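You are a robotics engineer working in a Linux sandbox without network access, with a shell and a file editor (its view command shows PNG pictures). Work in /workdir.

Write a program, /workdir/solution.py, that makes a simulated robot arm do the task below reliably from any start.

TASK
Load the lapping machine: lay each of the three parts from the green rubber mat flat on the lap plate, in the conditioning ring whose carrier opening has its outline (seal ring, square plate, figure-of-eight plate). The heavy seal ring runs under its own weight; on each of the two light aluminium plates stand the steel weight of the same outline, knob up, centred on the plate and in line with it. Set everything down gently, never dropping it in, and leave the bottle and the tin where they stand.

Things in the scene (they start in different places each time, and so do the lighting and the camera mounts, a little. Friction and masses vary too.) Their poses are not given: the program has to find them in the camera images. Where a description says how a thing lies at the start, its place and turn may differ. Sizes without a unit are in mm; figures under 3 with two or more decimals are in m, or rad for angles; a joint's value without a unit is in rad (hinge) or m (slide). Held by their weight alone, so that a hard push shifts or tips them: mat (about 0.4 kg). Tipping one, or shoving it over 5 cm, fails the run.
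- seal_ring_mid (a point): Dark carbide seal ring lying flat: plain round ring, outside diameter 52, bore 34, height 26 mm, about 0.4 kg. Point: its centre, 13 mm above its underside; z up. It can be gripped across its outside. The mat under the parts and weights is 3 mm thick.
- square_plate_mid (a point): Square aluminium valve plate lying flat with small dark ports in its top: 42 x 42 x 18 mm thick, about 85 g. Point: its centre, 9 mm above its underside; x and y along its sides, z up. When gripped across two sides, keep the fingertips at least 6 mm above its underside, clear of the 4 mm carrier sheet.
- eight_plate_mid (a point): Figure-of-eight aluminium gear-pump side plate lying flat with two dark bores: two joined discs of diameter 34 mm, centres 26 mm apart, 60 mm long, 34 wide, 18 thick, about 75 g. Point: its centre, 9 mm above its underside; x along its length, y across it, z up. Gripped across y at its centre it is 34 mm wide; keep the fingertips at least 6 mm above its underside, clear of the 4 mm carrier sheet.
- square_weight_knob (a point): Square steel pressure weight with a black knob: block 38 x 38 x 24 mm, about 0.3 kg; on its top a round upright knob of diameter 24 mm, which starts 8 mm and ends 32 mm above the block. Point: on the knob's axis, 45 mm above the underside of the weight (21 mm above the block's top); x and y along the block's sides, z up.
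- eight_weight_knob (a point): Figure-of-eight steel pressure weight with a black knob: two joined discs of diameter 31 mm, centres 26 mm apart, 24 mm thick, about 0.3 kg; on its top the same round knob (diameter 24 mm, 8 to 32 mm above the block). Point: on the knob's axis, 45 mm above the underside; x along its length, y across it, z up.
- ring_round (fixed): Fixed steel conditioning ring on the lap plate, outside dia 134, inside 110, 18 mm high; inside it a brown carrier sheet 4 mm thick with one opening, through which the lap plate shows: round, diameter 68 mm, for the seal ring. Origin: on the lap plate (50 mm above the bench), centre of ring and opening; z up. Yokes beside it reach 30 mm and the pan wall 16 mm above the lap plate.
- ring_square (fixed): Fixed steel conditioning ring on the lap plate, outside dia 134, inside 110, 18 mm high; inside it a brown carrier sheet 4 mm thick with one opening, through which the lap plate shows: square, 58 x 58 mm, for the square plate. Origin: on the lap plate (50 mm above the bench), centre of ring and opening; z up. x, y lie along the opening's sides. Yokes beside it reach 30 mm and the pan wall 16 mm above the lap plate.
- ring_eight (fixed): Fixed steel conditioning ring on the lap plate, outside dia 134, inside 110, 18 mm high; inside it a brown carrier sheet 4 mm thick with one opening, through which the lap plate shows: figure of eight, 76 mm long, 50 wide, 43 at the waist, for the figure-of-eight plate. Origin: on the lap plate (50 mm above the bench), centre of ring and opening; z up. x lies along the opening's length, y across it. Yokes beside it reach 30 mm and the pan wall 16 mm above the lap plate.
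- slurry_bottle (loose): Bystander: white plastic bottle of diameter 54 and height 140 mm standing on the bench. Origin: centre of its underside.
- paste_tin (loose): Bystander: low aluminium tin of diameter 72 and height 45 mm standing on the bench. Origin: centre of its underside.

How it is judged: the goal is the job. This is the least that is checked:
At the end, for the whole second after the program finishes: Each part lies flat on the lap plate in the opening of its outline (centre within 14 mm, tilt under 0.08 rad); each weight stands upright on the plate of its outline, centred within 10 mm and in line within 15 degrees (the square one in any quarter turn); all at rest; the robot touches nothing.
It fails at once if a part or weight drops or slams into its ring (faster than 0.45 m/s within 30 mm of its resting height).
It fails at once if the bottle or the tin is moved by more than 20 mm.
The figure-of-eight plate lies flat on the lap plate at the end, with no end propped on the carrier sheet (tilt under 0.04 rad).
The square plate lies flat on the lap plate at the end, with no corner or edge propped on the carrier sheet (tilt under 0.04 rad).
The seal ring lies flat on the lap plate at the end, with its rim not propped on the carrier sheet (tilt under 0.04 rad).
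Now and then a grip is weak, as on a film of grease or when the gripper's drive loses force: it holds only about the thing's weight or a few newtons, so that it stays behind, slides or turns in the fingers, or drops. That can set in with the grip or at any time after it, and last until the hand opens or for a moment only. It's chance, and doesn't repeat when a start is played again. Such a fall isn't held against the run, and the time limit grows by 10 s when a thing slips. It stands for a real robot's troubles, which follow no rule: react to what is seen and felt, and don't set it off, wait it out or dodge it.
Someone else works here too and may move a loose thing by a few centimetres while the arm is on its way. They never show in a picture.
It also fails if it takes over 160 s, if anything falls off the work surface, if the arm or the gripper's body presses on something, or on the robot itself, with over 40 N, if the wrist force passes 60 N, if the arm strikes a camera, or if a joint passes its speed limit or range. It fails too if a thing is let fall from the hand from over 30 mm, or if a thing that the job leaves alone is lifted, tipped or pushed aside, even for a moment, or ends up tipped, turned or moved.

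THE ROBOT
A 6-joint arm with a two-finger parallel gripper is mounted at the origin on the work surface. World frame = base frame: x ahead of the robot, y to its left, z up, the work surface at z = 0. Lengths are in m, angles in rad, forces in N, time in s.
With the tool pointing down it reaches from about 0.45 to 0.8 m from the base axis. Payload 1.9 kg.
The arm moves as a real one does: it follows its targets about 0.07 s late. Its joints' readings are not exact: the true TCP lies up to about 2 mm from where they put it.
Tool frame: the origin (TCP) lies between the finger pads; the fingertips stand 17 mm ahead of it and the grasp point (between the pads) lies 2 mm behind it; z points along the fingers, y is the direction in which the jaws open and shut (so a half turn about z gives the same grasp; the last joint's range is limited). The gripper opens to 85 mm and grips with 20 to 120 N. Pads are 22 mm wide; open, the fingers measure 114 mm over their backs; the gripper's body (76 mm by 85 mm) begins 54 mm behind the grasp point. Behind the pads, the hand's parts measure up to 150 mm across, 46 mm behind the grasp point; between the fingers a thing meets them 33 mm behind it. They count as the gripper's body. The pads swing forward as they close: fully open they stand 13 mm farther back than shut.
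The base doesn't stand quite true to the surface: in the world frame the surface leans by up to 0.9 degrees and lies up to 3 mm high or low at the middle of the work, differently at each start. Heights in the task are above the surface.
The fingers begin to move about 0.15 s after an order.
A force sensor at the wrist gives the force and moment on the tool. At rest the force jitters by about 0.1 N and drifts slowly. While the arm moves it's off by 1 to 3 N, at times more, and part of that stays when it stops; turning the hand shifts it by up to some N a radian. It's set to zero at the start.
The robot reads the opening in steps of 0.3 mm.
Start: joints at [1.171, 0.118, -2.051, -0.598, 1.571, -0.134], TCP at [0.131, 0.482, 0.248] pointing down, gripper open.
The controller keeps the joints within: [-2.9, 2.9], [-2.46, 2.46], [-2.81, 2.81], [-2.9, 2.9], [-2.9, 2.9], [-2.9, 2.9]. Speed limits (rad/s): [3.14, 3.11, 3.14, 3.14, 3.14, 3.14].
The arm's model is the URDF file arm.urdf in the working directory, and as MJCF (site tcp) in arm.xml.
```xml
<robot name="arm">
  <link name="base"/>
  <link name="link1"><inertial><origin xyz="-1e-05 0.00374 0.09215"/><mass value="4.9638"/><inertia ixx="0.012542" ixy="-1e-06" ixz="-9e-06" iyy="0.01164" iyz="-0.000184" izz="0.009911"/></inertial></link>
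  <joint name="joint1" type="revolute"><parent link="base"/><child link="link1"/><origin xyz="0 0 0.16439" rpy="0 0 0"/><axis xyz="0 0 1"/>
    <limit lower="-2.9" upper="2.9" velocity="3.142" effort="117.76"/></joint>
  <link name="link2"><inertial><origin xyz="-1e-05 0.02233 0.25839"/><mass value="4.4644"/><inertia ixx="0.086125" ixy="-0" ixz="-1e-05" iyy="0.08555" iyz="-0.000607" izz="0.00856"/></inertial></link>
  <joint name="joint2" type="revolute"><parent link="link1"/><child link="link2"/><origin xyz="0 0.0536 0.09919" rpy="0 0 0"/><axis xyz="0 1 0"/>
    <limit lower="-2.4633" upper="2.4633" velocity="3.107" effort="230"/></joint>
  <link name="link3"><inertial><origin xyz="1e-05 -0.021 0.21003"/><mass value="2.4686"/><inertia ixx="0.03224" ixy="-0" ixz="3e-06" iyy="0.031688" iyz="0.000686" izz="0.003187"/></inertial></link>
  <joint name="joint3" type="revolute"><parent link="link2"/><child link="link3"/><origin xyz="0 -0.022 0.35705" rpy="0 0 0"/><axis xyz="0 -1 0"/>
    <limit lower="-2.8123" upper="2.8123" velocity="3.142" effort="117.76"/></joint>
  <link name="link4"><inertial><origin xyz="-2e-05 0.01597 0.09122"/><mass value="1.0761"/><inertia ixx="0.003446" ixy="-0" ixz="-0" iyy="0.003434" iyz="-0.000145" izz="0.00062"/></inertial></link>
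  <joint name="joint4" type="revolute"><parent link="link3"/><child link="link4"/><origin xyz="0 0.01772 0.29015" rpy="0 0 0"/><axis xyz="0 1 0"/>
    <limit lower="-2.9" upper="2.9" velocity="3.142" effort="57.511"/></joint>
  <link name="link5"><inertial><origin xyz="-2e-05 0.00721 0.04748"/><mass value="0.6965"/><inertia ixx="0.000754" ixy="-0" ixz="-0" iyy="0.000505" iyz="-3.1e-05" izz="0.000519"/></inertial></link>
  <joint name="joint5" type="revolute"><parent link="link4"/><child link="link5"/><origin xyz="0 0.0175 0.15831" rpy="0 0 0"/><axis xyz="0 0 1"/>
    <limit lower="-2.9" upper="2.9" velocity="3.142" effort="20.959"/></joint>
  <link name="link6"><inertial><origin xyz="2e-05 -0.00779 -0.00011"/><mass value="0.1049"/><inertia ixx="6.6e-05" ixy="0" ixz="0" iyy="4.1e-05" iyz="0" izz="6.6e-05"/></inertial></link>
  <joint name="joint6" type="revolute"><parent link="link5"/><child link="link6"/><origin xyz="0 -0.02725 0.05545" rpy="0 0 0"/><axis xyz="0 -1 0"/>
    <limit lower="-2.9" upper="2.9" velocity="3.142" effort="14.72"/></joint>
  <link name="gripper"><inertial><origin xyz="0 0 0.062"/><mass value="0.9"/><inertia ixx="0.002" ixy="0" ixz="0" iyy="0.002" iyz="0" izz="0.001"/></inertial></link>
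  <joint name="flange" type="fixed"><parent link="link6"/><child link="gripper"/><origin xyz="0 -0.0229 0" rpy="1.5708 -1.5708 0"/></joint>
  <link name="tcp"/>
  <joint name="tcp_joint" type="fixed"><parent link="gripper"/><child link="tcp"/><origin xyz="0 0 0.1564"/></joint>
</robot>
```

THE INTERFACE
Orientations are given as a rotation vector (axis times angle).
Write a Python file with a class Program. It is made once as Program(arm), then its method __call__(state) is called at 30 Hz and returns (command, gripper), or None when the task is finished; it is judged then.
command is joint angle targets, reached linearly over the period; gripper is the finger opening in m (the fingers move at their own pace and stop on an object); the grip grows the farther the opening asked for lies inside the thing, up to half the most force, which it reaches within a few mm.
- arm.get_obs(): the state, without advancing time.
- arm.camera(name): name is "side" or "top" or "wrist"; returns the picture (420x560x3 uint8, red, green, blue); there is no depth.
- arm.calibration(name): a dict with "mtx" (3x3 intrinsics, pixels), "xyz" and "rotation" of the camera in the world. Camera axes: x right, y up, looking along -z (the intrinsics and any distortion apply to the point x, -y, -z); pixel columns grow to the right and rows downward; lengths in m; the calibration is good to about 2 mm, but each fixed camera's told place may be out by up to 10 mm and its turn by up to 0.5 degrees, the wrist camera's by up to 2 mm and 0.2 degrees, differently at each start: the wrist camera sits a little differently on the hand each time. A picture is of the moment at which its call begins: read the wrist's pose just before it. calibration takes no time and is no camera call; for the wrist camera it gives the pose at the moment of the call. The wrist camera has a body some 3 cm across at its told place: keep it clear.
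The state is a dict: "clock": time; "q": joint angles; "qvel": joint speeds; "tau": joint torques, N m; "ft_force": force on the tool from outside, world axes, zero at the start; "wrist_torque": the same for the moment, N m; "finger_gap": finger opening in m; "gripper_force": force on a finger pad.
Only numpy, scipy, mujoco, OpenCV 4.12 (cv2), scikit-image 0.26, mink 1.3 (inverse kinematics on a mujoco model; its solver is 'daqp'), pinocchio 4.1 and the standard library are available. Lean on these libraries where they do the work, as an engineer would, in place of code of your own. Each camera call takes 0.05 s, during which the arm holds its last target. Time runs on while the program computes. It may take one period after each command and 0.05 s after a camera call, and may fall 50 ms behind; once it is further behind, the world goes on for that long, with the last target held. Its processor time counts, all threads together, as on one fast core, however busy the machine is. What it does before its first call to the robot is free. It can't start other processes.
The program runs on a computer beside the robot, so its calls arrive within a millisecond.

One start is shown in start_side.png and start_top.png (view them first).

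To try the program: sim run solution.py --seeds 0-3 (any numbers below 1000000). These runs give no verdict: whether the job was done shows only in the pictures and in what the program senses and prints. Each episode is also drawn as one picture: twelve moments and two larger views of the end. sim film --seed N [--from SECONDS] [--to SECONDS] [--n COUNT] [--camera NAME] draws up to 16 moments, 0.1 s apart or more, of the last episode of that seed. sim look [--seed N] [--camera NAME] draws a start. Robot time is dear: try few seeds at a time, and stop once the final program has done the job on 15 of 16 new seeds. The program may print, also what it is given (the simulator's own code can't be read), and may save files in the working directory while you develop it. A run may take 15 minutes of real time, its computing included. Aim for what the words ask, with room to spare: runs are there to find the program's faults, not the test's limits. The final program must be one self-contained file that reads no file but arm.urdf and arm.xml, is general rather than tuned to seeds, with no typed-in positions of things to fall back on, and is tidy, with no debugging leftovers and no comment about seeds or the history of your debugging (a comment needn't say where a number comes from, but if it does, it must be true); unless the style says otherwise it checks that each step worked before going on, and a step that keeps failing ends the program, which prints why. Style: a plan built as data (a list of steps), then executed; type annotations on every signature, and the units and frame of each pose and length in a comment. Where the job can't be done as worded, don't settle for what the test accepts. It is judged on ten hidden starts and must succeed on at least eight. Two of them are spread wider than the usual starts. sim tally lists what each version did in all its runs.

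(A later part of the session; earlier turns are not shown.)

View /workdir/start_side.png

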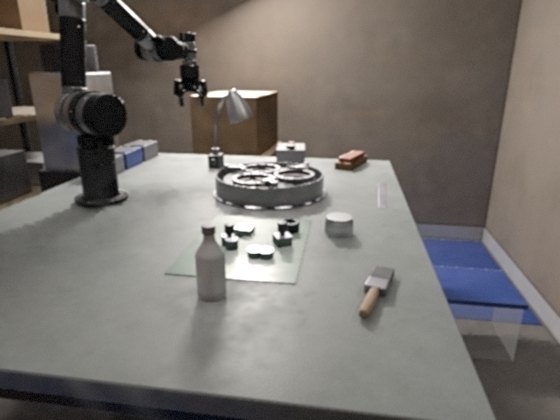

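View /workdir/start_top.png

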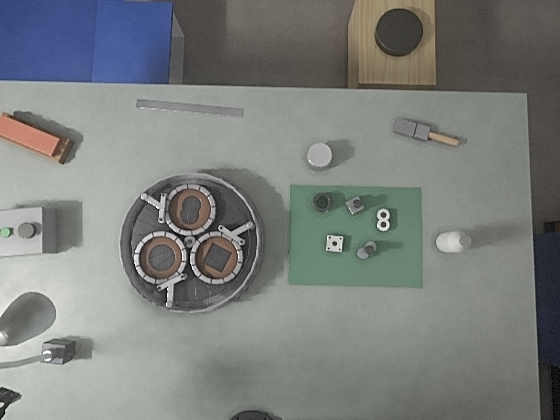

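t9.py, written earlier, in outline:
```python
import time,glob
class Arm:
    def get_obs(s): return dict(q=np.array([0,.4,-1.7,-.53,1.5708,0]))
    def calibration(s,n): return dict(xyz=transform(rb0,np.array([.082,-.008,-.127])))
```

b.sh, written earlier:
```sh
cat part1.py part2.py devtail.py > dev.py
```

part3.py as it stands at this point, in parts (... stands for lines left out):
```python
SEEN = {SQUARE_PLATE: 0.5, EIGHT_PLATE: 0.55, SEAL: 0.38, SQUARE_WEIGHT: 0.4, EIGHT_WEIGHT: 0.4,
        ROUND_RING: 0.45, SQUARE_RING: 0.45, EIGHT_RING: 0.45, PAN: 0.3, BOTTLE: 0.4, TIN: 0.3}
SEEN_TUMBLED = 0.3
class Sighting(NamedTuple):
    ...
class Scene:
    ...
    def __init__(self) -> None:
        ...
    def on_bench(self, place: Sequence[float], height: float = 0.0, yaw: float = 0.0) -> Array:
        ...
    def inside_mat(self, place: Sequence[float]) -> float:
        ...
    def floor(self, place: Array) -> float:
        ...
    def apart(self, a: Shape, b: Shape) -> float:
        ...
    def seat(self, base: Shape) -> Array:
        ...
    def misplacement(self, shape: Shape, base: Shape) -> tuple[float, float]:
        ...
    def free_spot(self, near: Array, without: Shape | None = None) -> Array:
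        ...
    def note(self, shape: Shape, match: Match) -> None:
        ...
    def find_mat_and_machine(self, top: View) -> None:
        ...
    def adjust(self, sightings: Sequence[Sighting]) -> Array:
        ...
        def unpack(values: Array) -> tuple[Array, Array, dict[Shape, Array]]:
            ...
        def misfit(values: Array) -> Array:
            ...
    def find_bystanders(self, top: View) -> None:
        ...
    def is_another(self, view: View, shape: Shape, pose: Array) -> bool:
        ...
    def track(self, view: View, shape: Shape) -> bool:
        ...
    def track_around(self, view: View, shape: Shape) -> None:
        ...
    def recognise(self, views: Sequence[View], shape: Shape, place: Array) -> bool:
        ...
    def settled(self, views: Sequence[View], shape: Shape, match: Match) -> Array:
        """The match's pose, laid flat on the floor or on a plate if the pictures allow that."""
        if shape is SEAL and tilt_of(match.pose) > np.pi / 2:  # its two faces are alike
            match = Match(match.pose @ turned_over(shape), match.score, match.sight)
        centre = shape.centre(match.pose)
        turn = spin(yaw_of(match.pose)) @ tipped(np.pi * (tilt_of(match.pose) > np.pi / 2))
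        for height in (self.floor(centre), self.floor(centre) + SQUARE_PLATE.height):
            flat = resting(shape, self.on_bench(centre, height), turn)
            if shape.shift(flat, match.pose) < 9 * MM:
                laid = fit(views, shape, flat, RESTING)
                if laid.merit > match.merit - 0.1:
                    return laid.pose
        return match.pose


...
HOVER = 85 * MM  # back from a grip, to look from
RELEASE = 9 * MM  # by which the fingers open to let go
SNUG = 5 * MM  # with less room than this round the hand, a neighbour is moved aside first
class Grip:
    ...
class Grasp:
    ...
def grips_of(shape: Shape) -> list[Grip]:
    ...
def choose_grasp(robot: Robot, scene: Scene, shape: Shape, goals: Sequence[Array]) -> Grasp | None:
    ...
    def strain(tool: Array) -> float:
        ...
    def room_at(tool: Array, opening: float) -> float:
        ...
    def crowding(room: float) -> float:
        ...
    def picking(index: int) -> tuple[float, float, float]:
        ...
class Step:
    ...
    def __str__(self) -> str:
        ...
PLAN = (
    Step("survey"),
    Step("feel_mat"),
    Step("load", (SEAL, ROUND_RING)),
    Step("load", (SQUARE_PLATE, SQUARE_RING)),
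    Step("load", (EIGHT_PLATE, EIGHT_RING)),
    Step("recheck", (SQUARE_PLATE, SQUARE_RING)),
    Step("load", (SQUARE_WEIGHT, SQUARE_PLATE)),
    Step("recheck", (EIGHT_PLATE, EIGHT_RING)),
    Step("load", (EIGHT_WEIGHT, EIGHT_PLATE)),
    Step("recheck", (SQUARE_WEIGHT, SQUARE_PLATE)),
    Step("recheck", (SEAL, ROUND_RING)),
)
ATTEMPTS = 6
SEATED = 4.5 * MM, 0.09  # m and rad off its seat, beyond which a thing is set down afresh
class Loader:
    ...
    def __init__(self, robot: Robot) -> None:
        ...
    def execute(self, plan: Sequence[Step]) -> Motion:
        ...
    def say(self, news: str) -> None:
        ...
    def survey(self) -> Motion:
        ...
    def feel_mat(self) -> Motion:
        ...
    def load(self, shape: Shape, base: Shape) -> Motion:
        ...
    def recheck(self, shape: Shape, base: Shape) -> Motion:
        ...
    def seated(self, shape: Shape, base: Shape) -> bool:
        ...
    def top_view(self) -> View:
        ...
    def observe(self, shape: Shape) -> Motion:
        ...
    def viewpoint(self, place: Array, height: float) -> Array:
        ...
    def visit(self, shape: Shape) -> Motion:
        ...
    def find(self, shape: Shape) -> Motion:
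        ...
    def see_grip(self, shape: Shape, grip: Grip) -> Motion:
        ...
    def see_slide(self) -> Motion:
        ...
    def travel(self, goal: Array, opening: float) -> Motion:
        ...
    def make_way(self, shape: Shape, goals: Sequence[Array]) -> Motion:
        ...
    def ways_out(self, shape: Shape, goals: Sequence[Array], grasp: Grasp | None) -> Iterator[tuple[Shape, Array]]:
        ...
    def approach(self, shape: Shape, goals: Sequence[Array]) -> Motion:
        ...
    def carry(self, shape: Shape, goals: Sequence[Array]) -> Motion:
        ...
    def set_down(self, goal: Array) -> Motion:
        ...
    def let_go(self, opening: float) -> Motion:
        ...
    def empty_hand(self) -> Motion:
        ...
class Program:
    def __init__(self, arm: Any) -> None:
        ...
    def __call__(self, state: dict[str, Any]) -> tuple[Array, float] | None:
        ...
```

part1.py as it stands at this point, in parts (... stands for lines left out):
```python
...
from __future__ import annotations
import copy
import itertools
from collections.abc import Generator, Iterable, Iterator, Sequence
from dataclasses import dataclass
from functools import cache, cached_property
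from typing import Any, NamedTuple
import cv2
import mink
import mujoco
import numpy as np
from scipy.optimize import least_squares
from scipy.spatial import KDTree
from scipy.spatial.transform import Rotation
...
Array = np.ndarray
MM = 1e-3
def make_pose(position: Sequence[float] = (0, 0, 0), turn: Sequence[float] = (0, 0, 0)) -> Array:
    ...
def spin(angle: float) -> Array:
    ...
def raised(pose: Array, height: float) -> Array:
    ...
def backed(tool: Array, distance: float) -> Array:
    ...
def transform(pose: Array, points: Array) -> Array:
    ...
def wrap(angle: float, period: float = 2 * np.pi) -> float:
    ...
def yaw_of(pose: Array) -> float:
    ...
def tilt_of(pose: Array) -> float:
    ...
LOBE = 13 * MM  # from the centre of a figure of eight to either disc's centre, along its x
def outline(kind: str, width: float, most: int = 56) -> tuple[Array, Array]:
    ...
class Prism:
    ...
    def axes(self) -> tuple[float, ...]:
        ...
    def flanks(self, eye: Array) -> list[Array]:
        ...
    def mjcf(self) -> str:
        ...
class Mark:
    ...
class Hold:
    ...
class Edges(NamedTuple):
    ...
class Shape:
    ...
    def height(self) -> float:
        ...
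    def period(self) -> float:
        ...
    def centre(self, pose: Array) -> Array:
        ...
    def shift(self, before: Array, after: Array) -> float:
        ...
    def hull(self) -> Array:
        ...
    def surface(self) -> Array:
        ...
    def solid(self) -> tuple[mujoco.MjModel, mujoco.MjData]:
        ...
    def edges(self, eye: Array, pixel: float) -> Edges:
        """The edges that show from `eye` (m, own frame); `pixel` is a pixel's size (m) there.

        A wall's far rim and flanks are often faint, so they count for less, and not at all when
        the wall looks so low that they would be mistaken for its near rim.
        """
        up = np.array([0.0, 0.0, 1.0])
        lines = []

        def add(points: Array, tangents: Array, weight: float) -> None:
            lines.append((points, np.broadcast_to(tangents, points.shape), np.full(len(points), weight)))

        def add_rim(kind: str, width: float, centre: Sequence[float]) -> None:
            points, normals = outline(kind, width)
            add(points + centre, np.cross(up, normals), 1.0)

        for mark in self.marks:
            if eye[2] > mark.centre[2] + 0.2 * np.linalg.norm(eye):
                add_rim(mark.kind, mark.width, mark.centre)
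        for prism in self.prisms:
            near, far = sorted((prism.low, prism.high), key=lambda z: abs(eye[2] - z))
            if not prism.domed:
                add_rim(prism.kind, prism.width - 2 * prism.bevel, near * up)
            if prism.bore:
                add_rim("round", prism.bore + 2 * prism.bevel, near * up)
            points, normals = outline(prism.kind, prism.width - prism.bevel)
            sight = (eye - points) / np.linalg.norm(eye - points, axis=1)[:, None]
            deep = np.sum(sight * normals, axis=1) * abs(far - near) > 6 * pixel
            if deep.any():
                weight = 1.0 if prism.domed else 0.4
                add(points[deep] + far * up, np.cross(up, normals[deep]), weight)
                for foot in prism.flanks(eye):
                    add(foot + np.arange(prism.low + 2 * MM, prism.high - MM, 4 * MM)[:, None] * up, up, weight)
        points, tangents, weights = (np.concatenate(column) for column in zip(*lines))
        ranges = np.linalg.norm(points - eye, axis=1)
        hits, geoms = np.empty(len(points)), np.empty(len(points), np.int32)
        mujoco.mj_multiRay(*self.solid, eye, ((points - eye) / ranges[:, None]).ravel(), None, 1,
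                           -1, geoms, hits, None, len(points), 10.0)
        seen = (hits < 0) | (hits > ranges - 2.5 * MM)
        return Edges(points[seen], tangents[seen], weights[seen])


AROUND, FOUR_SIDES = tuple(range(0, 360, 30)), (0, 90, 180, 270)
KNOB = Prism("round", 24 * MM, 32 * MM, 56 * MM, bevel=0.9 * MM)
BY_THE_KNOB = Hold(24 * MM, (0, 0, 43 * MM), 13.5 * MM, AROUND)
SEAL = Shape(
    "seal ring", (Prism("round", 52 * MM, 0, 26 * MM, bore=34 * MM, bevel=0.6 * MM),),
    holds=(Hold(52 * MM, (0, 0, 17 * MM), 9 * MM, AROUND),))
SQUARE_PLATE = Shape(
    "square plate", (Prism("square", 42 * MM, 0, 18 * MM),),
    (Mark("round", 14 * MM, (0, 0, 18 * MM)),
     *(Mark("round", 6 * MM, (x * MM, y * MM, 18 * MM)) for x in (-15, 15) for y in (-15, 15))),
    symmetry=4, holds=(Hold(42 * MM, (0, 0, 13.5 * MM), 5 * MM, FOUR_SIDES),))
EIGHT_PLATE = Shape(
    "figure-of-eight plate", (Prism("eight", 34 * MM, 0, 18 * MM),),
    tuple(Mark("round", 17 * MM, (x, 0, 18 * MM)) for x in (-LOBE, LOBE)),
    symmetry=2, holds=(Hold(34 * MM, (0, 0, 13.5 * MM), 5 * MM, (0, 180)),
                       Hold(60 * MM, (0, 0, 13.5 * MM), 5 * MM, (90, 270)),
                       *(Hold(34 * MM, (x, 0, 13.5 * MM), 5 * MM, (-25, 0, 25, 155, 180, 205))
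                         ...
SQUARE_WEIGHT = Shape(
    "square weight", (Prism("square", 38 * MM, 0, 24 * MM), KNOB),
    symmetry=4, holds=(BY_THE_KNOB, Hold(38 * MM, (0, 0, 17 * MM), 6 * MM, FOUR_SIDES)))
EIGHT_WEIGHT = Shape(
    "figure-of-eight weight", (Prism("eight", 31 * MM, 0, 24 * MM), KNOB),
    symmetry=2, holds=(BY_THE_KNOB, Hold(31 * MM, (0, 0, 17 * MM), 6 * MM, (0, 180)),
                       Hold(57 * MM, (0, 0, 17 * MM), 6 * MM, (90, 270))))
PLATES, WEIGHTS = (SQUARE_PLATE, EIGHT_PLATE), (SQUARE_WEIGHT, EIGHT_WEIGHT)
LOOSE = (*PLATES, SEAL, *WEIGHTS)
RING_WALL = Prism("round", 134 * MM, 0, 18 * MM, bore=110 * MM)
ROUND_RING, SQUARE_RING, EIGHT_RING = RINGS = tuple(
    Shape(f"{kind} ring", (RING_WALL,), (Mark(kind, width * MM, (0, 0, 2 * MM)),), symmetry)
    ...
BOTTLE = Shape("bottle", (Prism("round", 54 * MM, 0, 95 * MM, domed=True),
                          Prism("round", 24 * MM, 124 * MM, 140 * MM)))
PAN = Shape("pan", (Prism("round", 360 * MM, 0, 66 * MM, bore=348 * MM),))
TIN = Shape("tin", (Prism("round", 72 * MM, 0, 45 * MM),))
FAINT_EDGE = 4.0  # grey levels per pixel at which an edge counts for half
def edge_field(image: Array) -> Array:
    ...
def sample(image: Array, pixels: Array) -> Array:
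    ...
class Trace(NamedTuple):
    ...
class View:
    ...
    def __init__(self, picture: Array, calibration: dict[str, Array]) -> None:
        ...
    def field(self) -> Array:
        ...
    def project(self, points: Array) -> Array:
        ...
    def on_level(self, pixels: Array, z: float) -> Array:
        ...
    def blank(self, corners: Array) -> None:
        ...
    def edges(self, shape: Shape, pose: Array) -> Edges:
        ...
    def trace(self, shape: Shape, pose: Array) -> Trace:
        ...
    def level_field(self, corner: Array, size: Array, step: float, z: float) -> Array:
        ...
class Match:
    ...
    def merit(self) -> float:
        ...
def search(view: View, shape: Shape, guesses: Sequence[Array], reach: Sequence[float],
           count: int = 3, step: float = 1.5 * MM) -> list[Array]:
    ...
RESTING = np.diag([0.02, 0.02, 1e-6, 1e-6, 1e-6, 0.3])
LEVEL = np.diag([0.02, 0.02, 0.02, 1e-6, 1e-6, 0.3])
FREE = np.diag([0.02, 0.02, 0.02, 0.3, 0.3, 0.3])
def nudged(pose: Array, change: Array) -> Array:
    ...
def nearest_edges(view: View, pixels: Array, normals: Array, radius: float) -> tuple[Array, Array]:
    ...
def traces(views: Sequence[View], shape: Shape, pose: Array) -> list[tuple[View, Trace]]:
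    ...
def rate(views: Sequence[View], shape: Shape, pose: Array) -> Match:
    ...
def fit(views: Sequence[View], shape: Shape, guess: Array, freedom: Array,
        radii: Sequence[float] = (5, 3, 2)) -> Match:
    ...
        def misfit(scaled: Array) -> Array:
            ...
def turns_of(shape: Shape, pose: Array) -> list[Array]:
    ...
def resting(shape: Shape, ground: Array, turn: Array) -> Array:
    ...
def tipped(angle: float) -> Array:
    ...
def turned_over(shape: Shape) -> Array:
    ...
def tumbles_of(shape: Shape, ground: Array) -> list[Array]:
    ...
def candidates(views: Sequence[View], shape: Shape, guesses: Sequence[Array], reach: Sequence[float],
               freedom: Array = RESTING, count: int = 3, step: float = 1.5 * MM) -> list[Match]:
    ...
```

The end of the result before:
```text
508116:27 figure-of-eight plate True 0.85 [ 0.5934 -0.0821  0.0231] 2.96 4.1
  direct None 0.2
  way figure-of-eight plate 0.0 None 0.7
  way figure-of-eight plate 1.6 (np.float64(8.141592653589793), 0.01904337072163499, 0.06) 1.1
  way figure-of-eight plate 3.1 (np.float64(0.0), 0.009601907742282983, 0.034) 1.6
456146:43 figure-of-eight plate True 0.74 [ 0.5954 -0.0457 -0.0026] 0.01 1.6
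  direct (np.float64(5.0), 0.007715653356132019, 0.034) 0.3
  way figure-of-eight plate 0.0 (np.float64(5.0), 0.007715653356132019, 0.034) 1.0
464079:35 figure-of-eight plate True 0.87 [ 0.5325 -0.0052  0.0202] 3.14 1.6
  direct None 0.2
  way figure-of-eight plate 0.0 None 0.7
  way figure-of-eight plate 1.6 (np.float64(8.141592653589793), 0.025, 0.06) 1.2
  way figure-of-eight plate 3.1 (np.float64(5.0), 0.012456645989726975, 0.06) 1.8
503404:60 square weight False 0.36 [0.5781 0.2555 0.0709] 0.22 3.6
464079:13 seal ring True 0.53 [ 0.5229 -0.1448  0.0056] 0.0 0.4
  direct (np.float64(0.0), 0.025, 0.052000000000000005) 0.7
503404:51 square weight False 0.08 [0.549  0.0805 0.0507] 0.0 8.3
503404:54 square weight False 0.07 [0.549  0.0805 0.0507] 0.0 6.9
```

```bash
cd /workdir; python3 - <<'E'
s=open('part3.py').read()
s=s.replace('''        if shape is SEAL and tilt_of(match.pose) > np.pi / 2:  # its two faces are alike
            match = Match(match.pose @ turned_over(shape), match.score, match.sight)
''','''        if shape not in WEIGHTS and tilt_of(match.pose) > 2:
            # An underside's bare outline fits the top as well; only missing marks tell them apart.
            upright = rate(views, shape, match.pose @ turned_over(shape))
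            match = upright if upright.merit > 0.8 * match.merit else match
''')
open('part3.py','w').write(s)
E
cat > t11.py <<'E'
from t9 import *
R,V=load(503404);e=[e for e in R['ev'] if e[0]=='rec' and e[2]==51][0];sc=scene_of(R,e);sh=SQUARE_WEIGHT;vs=V[51:54]
g=tumbles_of(sh,sc.on_bench(e[4],.058));t=time.time()
M=candidates(vs,sh,g,(.09,.09),FREE,20,.002);print(time.time()-t,len(g))
for m in M[:8]: print(round(m.merit,2),sh.centre(m.pose),round(tilt_of(m.pose),2),sc.is_another(vs[0],sh,m.pose))
M=[m for m in M if not sc.is_another(vs[0],sh,m.pose)]
cv2.imwrite('m.png',np.vstack([np.hstack([draw(v,[(sh,m.pose)],3)[250:900,450:1150] for v in vs]) for m in M[:2]]))
E
OMP_NUM_THREADS=1 python3 t11.py
```

View /workdir/m.png

```text
4.583191871643066 420
0.31 [0.4796 0.1141 0.0836] 1.92 False
0.3 [0.4786 0.1048 0.0743] 1.9 False
0.29 [0.4857 0.1151 0.0866] 1.96 False
0.25 [0.5646 0.1658 0.0878] 1.74 False
0.24 [0.5551 0.0458 0.0766] 1.91 False
0.21 [0.5171 0.0458 0.0779] 1.56 False
0.19 [0.5439 0.0675 0.0799] 1.9 False
0.19 [0.533  0.1347 0.0802] 2.22 True
```

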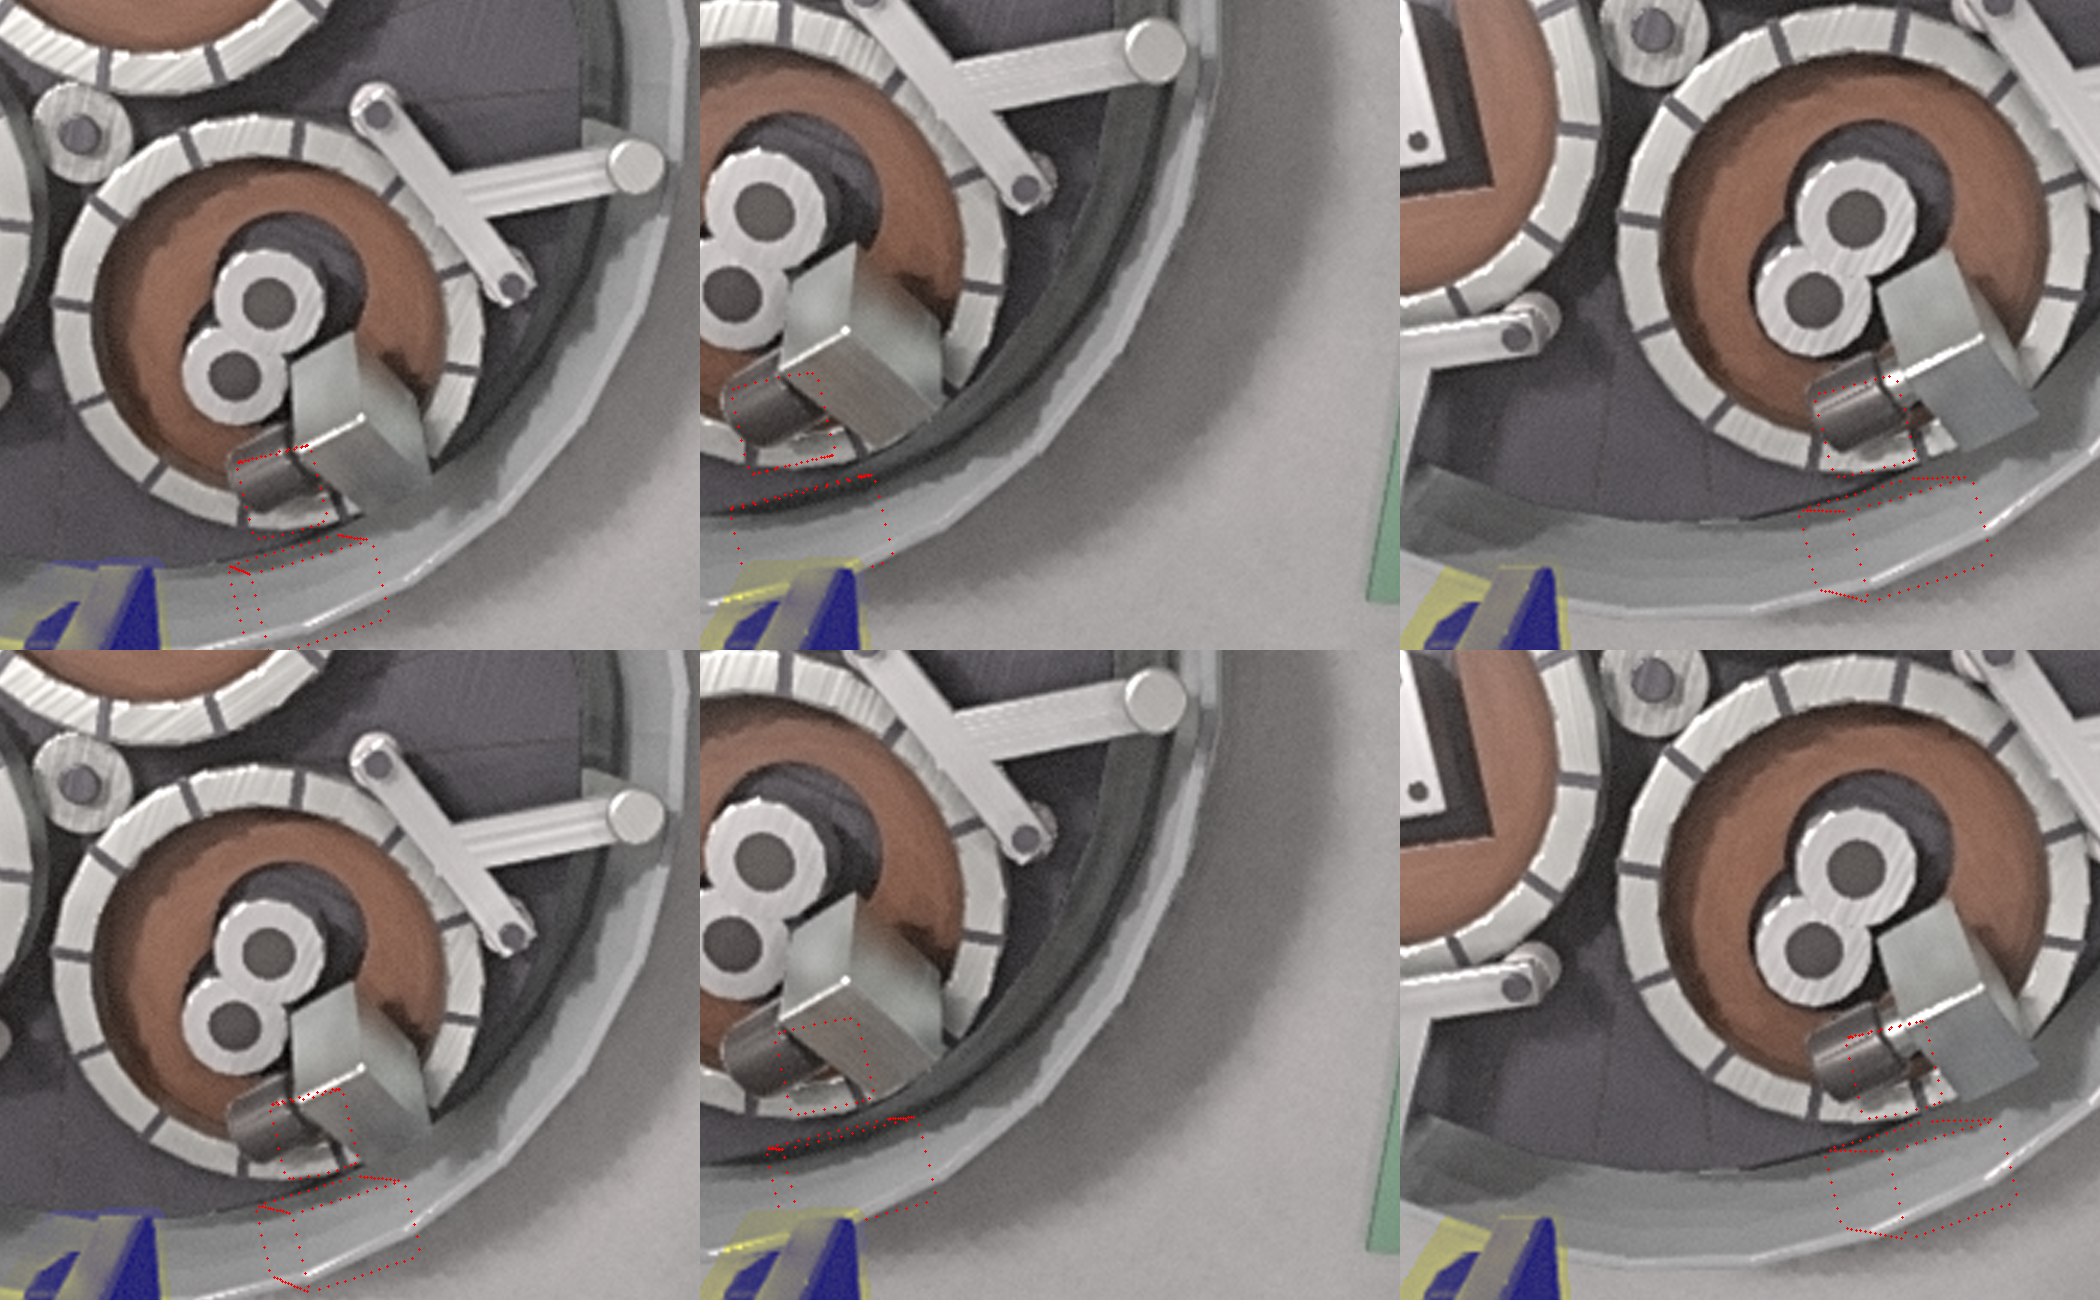

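```bash
cd /workdir; cat > t11.py <<'E'
from t9 import *
R,V=load(503404);e=[e for e in R['ev'] if e[0]=='rec' and e[2]==51][0];sc=scene_of(R,e);sh=SQUARE_WEIGHT;vs=V[51:54]
c=vs[0].on_level(np.array([[(450+330)/3,(250+440)/3]]),.08)[0];print(c,e[4])
g=[resting(sh,sc.on_bench(c,.055),spin(y)@tipped(l)@spin(s)) for y in np.arange(0,6.28,.157) for l in np.arange(1.1,2.2,.17) for s in np.arange(0,1.57,.26)];t=time.time()
M=candidates(vs,sh,g,(.015,.015),FREE,6,.002);print(time.time()-t,len(g))
for m in M[:8]: print(round(m.merit,2),sh.centre(m.pose),round(tilt_of(m.pose),2),[round(rate([v],sh,m.pose).score,2) for v in vs])
np.save('true.npy',M[0].pose)
cv2.imwrite('m.png',np.vstack([np.hstack([draw(v,[(sh,m.pose)],3)[250:900,450:1150] for v in vs]) for m in M[:1]]))
E
OMP_NUM_THREADS=1 python3 t11.py
```

View /workdir/m.png

```text
[0.5126 0.1038 0.08  ] [0.549  0.0805]
8.162430047988892 1960
0.28 [0.5085 0.1028 0.0766] 2.18 [np.float64(0.31), np.float64(0.27), np.float64(0.25)]
0.24 [0.503  0.1177 0.0841] 1.1 [np.float64(0.25), np.float64(0.14), np.float64(0.32)]
0.22 [0.5225 0.1205 0.0662] 1.62 [np.float64(0.1), np.float64(0.16), np.float64(0.34)]
0.2 [0.5266 0.0865 0.0775] 1.69 [np.float64(0.24), np.float64(0.08), np.float64(0.29)]
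0.15 [0.5115 0.112  0.0712] 1.6 [np.float64(0.14), np.float64(0.12), np.float64(0.21)]
0.13 [0.5219 0.1156 0.0649] 1.72 [np.float64(0.17), np.float64(0.03), np.float64(0.19)]
```

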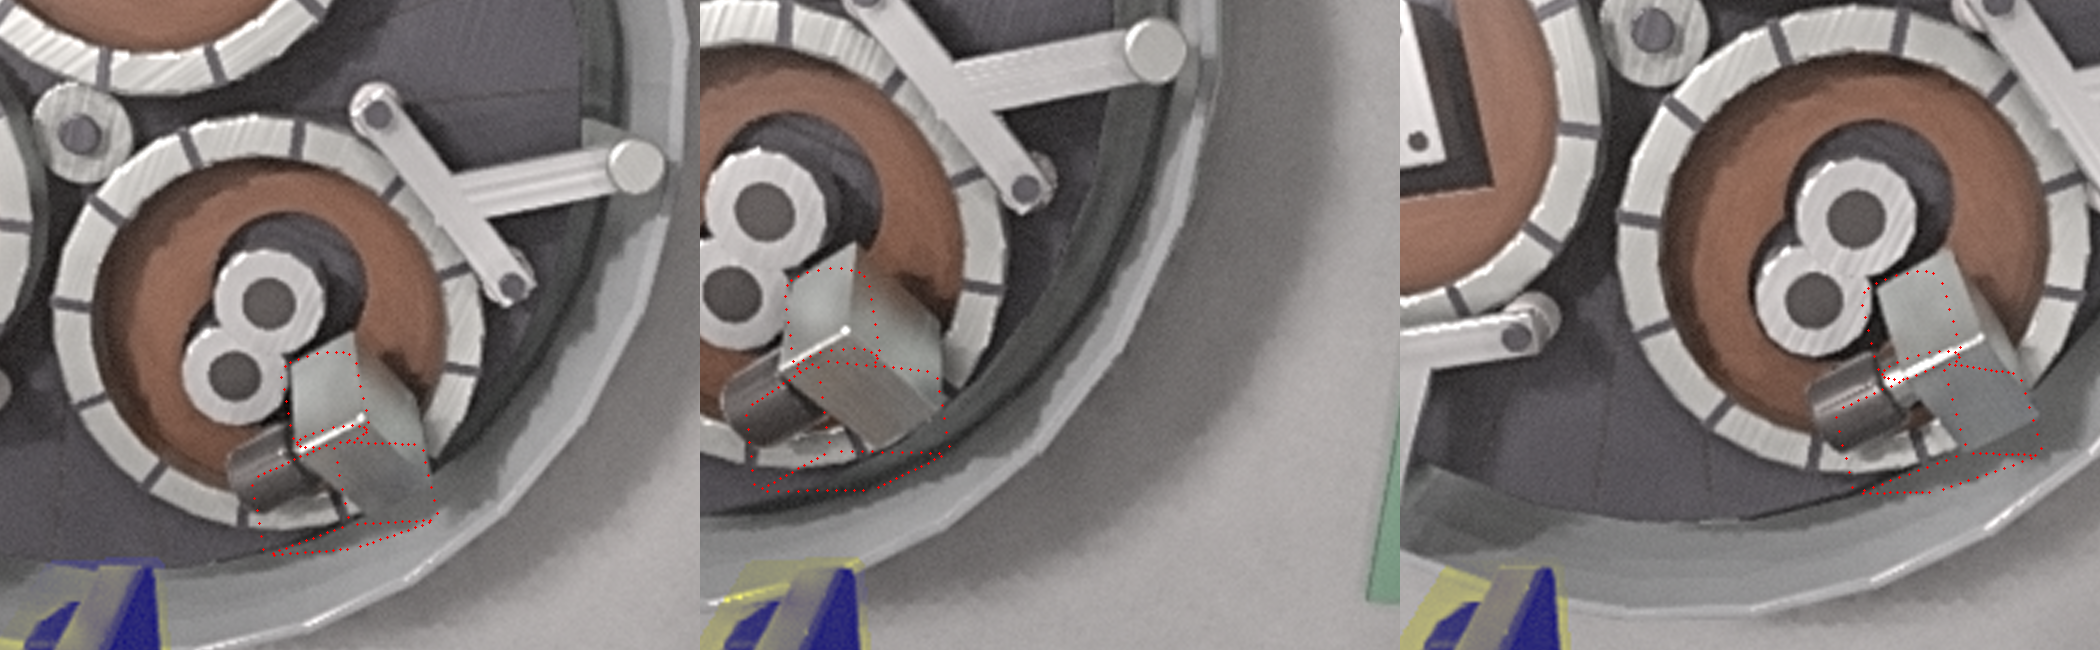

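```bash
cd /workdir; cat > t11.py <<'E'
from t9 import *
R,V=load(503404);e=[e for e in R['ev'] if e[0]=='rec' and e[2]==51][0];sc=scene_of(R,e);sh=SQUARE_WEIGHT;vs=V[51:54]
def tri(pp):
    A=[];b=[]
    for v,(x,y),k in zip(vs,pp,range(3)):
        u=np.array([(450+x-700*k)/3-.33,(250+y)/3-.33]);M=v.matrix
        for i in (0,1): r=u[i]*M[2]-M[i];A.append(r[:3]);b.append(-r[3])
    return np.linalg.lstsq(A,b)[0]
a=tri([(360,418),(846,329),(1980,352)]);b=tri([(296,447),(782,368),(1897,382)]);c=tri([(355,330),(857,242),(1950,249)])
print(a,b,c,np.linalg.norm(a-b),np.linalg.norm(a-c))
z=(b-a)/np.linalg.norm(b-a);x=c-a;x-=z*(x@z);x/=np.linalg.norm(x);y=np.cross(z,x);P=np.eye(4);P[:3,:3]=np.c_[x,y,z];P[:3,3]=a+.019*x+.019*y*(-1 if y[2]>0 else 1)
m=fit(vs,sh,P,FREE,(8,6,4,3,2));print(m.merit,tilt_of(m.pose),sh.centre(m.pose),transform(m.pose,sh.hull)[:,2].min());np.save('true.npy',m.pose)
cv2.imwrite('m.png',np.vstack([np.hstack([draw(v,[(sh,p)],3)[250:900,450:1150] for v in vs]) for p in (m.pose,)]))
sc.poses[sh]=m.pose;goals=[sc.seat(base[sh])@spin(k*sh.period) for k in range(sh.symmetry or 12)];g=choose_grasp(rb,sc,sh,goals);print(g)
spot=sc.free_spot(sc.poses[sh][:2,3],sh);print(choose_grasp(rb,sc,sh,[spot@spin(np.radians(y)) for y in AROUND]))
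E
OMP_NUM_THREADS=1 python3 t11.py
```

View /workdir/m.png

```text
[0.5286 0.0947 0.1036] [0.5153 0.1133 0.0951] [0.5455 0.0986 0.0708] 0.024339740126589657 0.03708625301287305
0.39735615350781894 1.7895353092483348 [0.5098 0.1069 0.075 ] 0.05230141143018445
None
None
```

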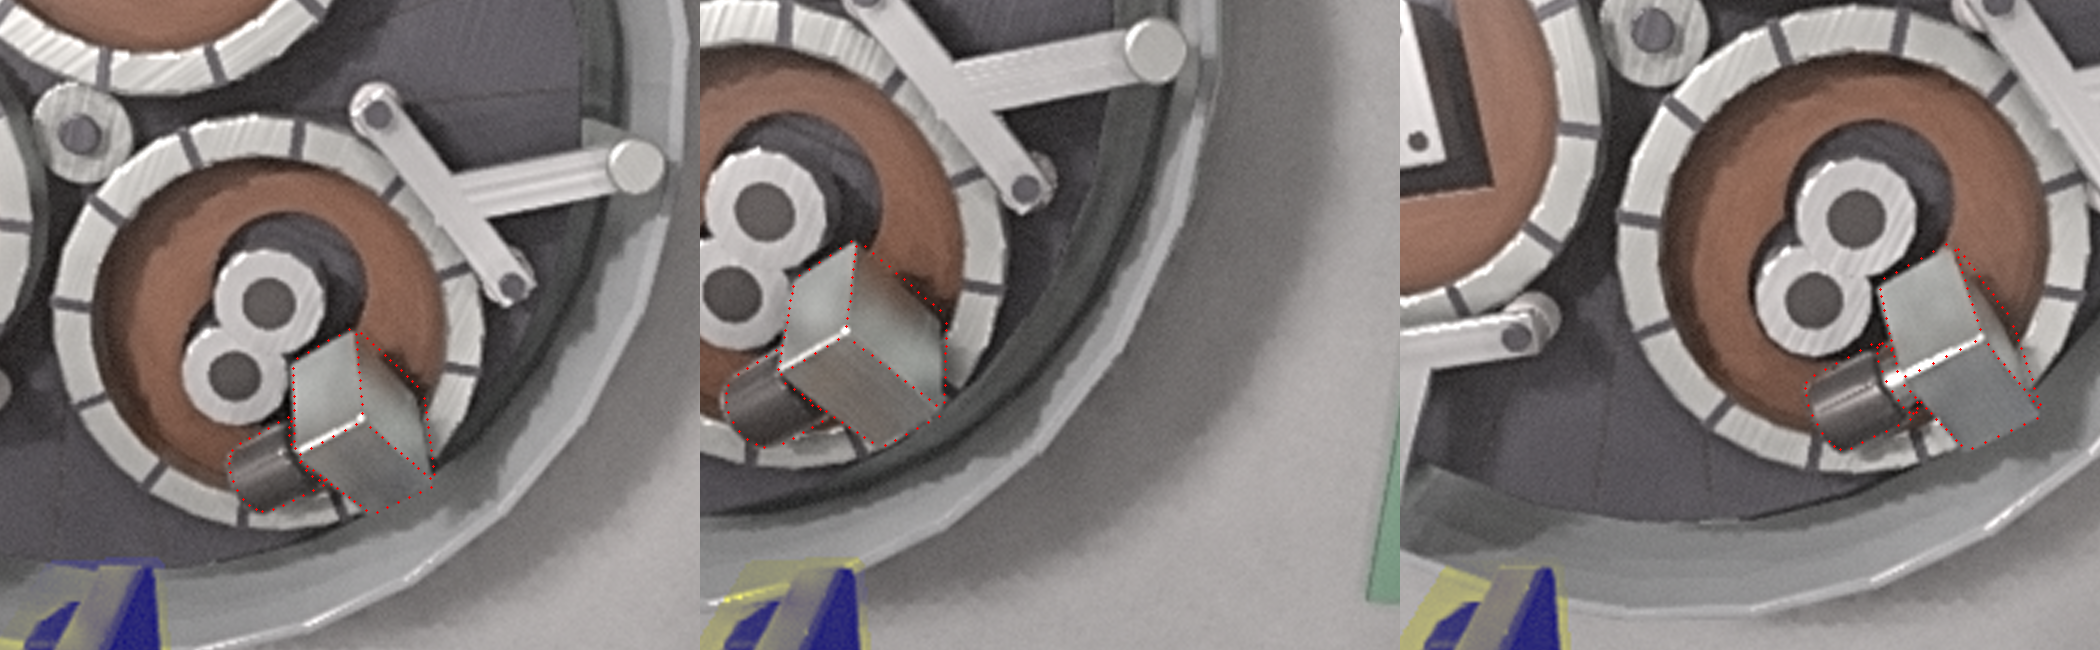

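```bash
cd /workdir; python3 - <<'E'
s=open('part1.py').read()
s=s.replace('''        hits, geoms = np.empty(len(points)), np.empty(len(points), np.int32)
        mujoco.mj_multiRay(*self.solid, eye, ((points - eye) / ranges[:, None]).ravel(), None, 1,
                           -1, geoms, hits, None, len(points), 10.0)
        seen = (hits < 0) | (hits > ranges - 2.5 * MM)
        return Edges(points[seen], tangents[seen], weights[seen])''','''        rays = (points - eye) / ranges[:, None]
        hits, geoms = np.empty(len(points)), np.empty(len(points), np.int32)
        mujoco.mj_multiRay(*self.solid, eye, rays.ravel(), None, 1, -1, geoms, hits, None, len(points), 10.0)
        seen = (hits < 0) | (hits > ranges - 2.5 * MM)
        foreshortening = np.linalg.norm(np.cross(rays, tangents), axis=1)
        return Edges(points[seen], tangents[seen], (weights * foreshortening)[seen])''')
open('part1.py','w').write(s)
E
mv d/run_* old/; sh b.sh; (cat dev.py; echo "SALT=0;SPAN=(.13,.33);WHO=[0,1,2,3,4];NDROP=2"; cat inject.py) > inj.py; sim run inj.py --seeds 10-13 > o4.txt; grep -v -E "track.*True|note|printed|drawn|held.*False" o4.txt|uniq; grep MOVED o4.txt
```

```text
seed 10: ran (58.37 s, 7.42 s of it while the program computed)
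  peaks (forces smoothed over 0.04 s; joint_speed as a share of its limit): {'wrist_N': 9.26, 'joint_speed': 0.66}
    tag 508116
       18.3 touch True sunk 8.4 of 19 [-4.1  1.   7.5]
       19.0 grasp seal ring open 70 room 25.0 cost 0.0 w 52
       23.3 grip v11 seal ring s=0.68 [-1.3 -0.3  2. ] 0.0
       28.4 touch True sunk 6.5 of 13 [-1.5 -0.6  6.2]
     29.7 s: the seal ring is 1.2 mm and 0.0 degrees off its seat
       29.7 grasp square plate open 60 room 25.0 cost 0.0 w 42
       35.0 grip v18 square plate s=0.85 [-1.1 -0.1  1.6] -0.0
       39.9 touch True sunk 6.4 of 13 [-1.3 -0.1  8.7]
     41.2 s: the square plate is 1.0 mm and 0.0 degrees off its seat
       41.2 grasp figure-of-eight plate open 52 room 12.5 cost 0.0 w 34
       46.7 grip v25 figure-of-eight plate s=0.84 [-0.2 -0.3 -0.3] -0.1
       48.4 INJECT figure-of-eight plate 0.2550648116986719
       48.6 WEAK 15.944629311561584 0.033768
     49.0 s: load figure-of-eight plate -> eight ring, attempt 1: the figure-of-eight plate slipped out of the fingers
       52.7 recognise [27, 28, 29] figure-of-eight plate True 0.63 [574.  -27.5  14.2]
     52.7 s: found the figure-of-eight plate, tilted by 91 degrees
       52.7 grasp figure-of-eight plate None
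     52.7 s: load figure-of-eight plate -> eight ring, attempt 2: there is no room to grip the figure-of-eight plate
       52.7 grasp figure-of-eight plate None
     52.7 s: load figure-of-eight plate -> eight ring, attempt 3: there is no room to grip the figure-of-eight plate
       52.7 grasp figure-of-eight plate None
     52.7 s: load figure-of-eight plate -> eight ring, attempt 4: there is no room to grip the figure-of-eight plate
       52.7 grasp figure-of-eight plate None
     52.7 s: load figure-of-eight plate -> eight ring, attempt 5: there is no room to grip the figure-of-eight plate
       52.7 grasp figure-of-eight plate None
     52.7 s: load figure-of-eight plate -> eight ring, attempt 6: there is no room to grip the figure-of-eight plate
     52.7 s: stopped, because 'load figure-of-eight plate -> eight ring' failed 6 times
    bench [-3.7  4.8  4.7] mount [ 0.9  0.8 -0.3] top [ 2.7 -1.3  0. ]
seed 11: ran (71.28 s, 8.03 s of it while the program computed)
  peaks (forces smoothed over 0.04 s; joint_speed as a share of its limit): {'wrist_N': 29.07, 'joint_speed': 0.66}
    tag 456146
       15.8 track v7 square weight False s=0.31 vis=0.50 [0. 0.] 
       18.5 touch True sunk 10.0 of 19 [-4.   2.2  8.9]
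       19.1 grasp seal ring open 70 room 25.0 cost 0.0 w 52
       23.2 grip v11 seal ring s=0.54 [-2.5 -1.5  3.7] 0.0
       23.3 WEAK 21.80965393781662 0.051724
     23.6 s: load seal ring -> round ring, attempt 1: the seal ring slipped out of the fingers
       27.2 recognise [13, 14, 15] seal ring True 0.58 [ 480.3 -141.2    0.7]
     27.2 s: found the seal ring, tilted by 0 degrees
       27.2 grasp seal ring open 70 room 25.0 cost 0.0 w 52
       31.5 grip v19 seal ring s=0.55 [-2.  -1.2  3. ] 0.0
       35.7 touch True sunk 6.7 of 13 [-1.6  0.2  5.6]
     37.0 s: the seal ring is 1.7 mm and 0.0 degrees off its seat
       37.0 grasp square plate open 60 room 25.0 cost 0.0 w 42
       41.2 grip v26 square plate s=0.78 [-1.1 -1.3  2.9] 0.7
       42.7 INJECT square plate 0.17003107963362002
       42.9 WEAK 17.336413264274597 0.04154
     43.2 s: load square plate -> square ring, attempt 1: the square plate slipped out of the fingers
       46.7 recognise [28, 29, 30] square plate True 0.77 [629.4 129.6  46.6]
     46.7 s: found the square plate, tilted by 0 degrees
       46.7 grasp square plate open 54 room 7.2 cost 0.0 w 42
       50.6 grip v34 square plate s=0.70 [ 1.8 -1.7 -2.5] 1.0
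       53.6 touch True sunk 7.6 of 13 [-1.6 -0.   6.6]
     54.8 s: the square plate is 0.6 mm and 1.2 degrees off its seat
       54.8 grasp figure-of-eight plate open 52 room 25.0 cost 0.0 w 34
       59.5 grip v41 figure-of-eight plate s=0.82 [-0.2 -1.5  0.3] 0.6
       61.3 INJECT figure-of-eight plate 0.31241533224573914
       61.5 WEAK 18.003559112548828 0.0335
     61.9 s: load figure-of-eight plate -> eight ring, attempt 1: the figure-of-eight plate slipped out of the fingers
       65.7 recognise [43, 44, 45] figure-of-eight plate True 0.41 [548.6 -11.   -8.2]
     65.7 s: found the figure-of-eight plate, tilted by 91 degrees
       65.7 grasp figure-of-eight plate None
     65.7 s: load figure-of-eight plate -> eight ring, attempt 2: there is no room to grip the figure-of-eight plate
       65.7 grasp figure-of-eight plate None
     65.7 s: load figure-of-eight plate -> eight ring, attempt 3: there is no room to grip the figure-of-eight plate
       65.7 grasp figure-of-eight plate None
     65.7 s: load figure-of-eight plate -> eight ring, attempt 4: there is no room to grip the figure-of-eight plate
       65.7 grasp figure-of-eight plate None
     65.7 s: load figure-of-eight plate -> eight ring, attempt 5: there is no room to grip the figure-of-eight plate
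       65.7 grasp figure-of-eight plate None
     65.7 s: load figure-of-eight plate -> eight ring, attempt 6: there is no room to grip the figure-of-eight plate
     65.7 s: stopped, because 'load figure-of-eight plate -> eight ring' failed 6 times
    bench [ 3.  -5.5 -4.6] mount [ 1.6 -2.3  0.5] top [11.7 -0.7 -0. ]
seed 12: ran (56.47 s, 6.15 s of it while the program computed)
  peaks (forces smoothed over 0.04 s; joint_speed as a share of its limit): {'wrist_N': 10.68, 'joint_speed': 0.66}
    tag 464079
       18.3 touch True sunk 8.0 of 19 [-4.1  4.   9.1]
       18.9 grasp seal ring open 70 room 21.4 cost 0.0 w 52
       23.1 grip v11 seal ring s=0.48 [-0.4 -0.3  1.1] 0.0
       27.7 touch True sunk 7.4 of 13 [-1.4 -0.   1.6]
     29.0 s: the seal ring is 1.4 mm and 0.0 degrees off its seat
       29.0 grasp square plate open 60 room 25.0 cost 0.0 w 42
       33.6 grip v18 square plate s=0.77 [-0.5 -0.3  0.5] 0.6
       38.6 touch True sunk 10.3 of 13 [-1.9 -0.2  8.7]
     39.9 s: the square plate is 2.6 mm and 0.6 degrees off its seat
       39.9 grasp figure-of-eight plate open 52 room 25.0 cost 0.0 w 34
       45.0 grip v25 figure-of-eight plate s=0.84 [ 0.6 -0.5 -1.4] 0.1
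       47.3 INJECT figure-of-eight plate 0.2707055024569177
       47.5 WEAK 17.780443131923676 0.0335
     48.0 s: load figure-of-eight plate -> eight ring, attempt 1: the figure-of-eight plate slipped out of the fingers
       51.7 recognise [27, 28, 29] figure-of-eight plate True 0.43 [529.  166.6 107.7]
     51.7 s: found the figure-of-eight plate, tilted by 109 degrees
       51.7 grasp figure-of-eight plate None
     51.7 s: load figure-of-eight plate -> eight ring, attempt 2: there is no room to grip the figure-of-eight plate
       51.7 grasp figure-of-eight plate None
     51.7 s: load figure-of-eight plate -> eight ring, attempt 3: there is no room to grip the figure-of-eight plate
       51.7 grasp figure-of-eight plate None
     51.7 s: load figure-of-eight plate -> eight ring, attempt 4: there is no room to grip the figure-of-eight plate
       51.7 grasp figure-of-eight plate None
     51.7 s: load figure-of-eight plate -> eight ring, attempt 5: there is no room to grip the figure-of-eight plate
       51.7 grasp figure-of-eight plate None
     51.7 s: load figure-of-eight plate -> eight ring, attempt 6: there is no room to grip the figure-of-eight plate
     51.7 s: stopped, because 'load figure-of-eight plate -> eight ring' failed 6 times
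    bench [ 2.4 -2.8  0.9] mount [-1.  -0.6 -0.5] top [ 0.3 -8.7 -0. ]
seed 13: ran (83.2 s, 5.45 s of it while the program computed)
  peaks (forces smoothed over 0.04 s; joint_speed as a share of its limit): {'wrist_N': 8.8, 'joint_speed': 0.66}
    tag 503404
       19.0 touch True sunk 14.0 of 19 [-2.1  3.   5.7]
       19.7 grasp seal ring open 70 room 25.0 cost 0.0 w 52
       23.7 grip v11 seal ring s=0.52 [-0.3 -1.2  1.2] 0.0
       28.4 touch True sunk 6.2 of 13 [-0.8  0.2  2.3]
     29.7 s: the seal ring is 1.0 mm and 0.0 degrees off its seat
       29.7 grasp square plate open 60 room 25.0 cost 0.0 w 42
       34.1 grip v18 square plate s=0.81 [-1.2 -1.   1.7] 0.6
       38.9 touch True sunk 6.9 of 13 [-0.5  0.   7. ]
     40.2 s: the square plate is 1.4 mm and 1.1 degrees off its seat
       40.2 grasp figure-of-eight plate open 52 room 25.0 cost 0.0 w 34
       42.6 track v23 tin False s=0.04 vis=0.59 [0. 0.] 
       45.0 grip v25 figure-of-eight plate s=0.83 [-1.1 -1.2  1.7] -0.1
       45.7 WEAK 20.978529453277588 0.0335
     46.1 s: load figure-of-eight plate -> eight ring, attempt 1: the figure-of-eight plate slipped out of the fingers
       49.4 recognise [27, 28, 29] figure-of-eight plate True 0.87 [ 613.5 -184.4    2.8]
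     49.4 s: found the figure-of-eight plate, tilted by 0 degrees
       49.4 grasp figure-of-eight plate open 52 room 25.0 cost 0.0 w 34
       53.3 grip v33 figure-of-eight plate s=0.82 [-0.1 -1.2  0.9] -0.0
       53.6 WEAK 15.201746821403503 0.0335
     53.8 s: load figure-of-eight plate -> eight ring, attempt 2: the figure-of-eight plate slipped out of the fingers
       57.3 recognise [35, 36, 37] figure-of-eight plate True 0.87 [ 615.1 -184.1    2.9]
     57.3 s: found the figure-of-eight plate, tilted by 0 degrees
       57.3 grasp figure-of-eight plate open 52 room 25.0 cost 0.0 w 34
       61.4 grip v41 figure-of-eight plate s=0.81 [-0.3 -1.2  0.8] -0.2
       65.7 touch True sunk 6.5 of 13 [-0.7 -0.   9.1]
     66.9 s: the figure-of-eight plate is 1.8 mm and 0.5 degrees off its seat
       68.3 grasp square weight open 42 room 25.0 cost 0.0 w 24
       73.9 grip v49 square weight s=0.71 [-1.4 -1.4  3.7] -0.2
       76.0 INJECT square weight 0.21374015426703635
       76.2 WEAK 9.15853500366211 0.023584
     76.6 s: load square weight -> square plate, attempt 1: the square weight slipped out of the fingers
       80.2 recognise [51, 52, 53] square weight True 0.49 [528.1 245.   79. ]
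     80.2 s: found the square weight, tilted by 99 degrees
       80.2 grasp square weight None
     80.2 s: load square weight -> square plate, attempt 2: there is no room to grip the square weight
       80.2 grasp square weight None
     80.2 s: load square weight -> square plate, attempt 3: there is no room to grip the square weight
       80.2 grasp square weight None
     80.2 s: load square weight -> square plate, attempt 4: there is no room to grip the square weight
       80.2 grasp square weight None
     80.2 s: load square weight -> square plate, attempt 5: there is no room to grip the square weight
       80.2 grasp square weight None
     80.2 s: load square weight -> square plate, attempt 6: there is no room to grip the square weight
     80.2 s: stopped, because 'load square weight -> square plate' failed 6 times
    bench [ 1.6  0.8 -1. ] mount [-0.5 -2.5  2.5] top [-5.7 -7.1 -0. ]
4 run
       49.4 track v30 tin True s=0.51 vis=1.00 [ 5.6 -5.4] MOVED
```

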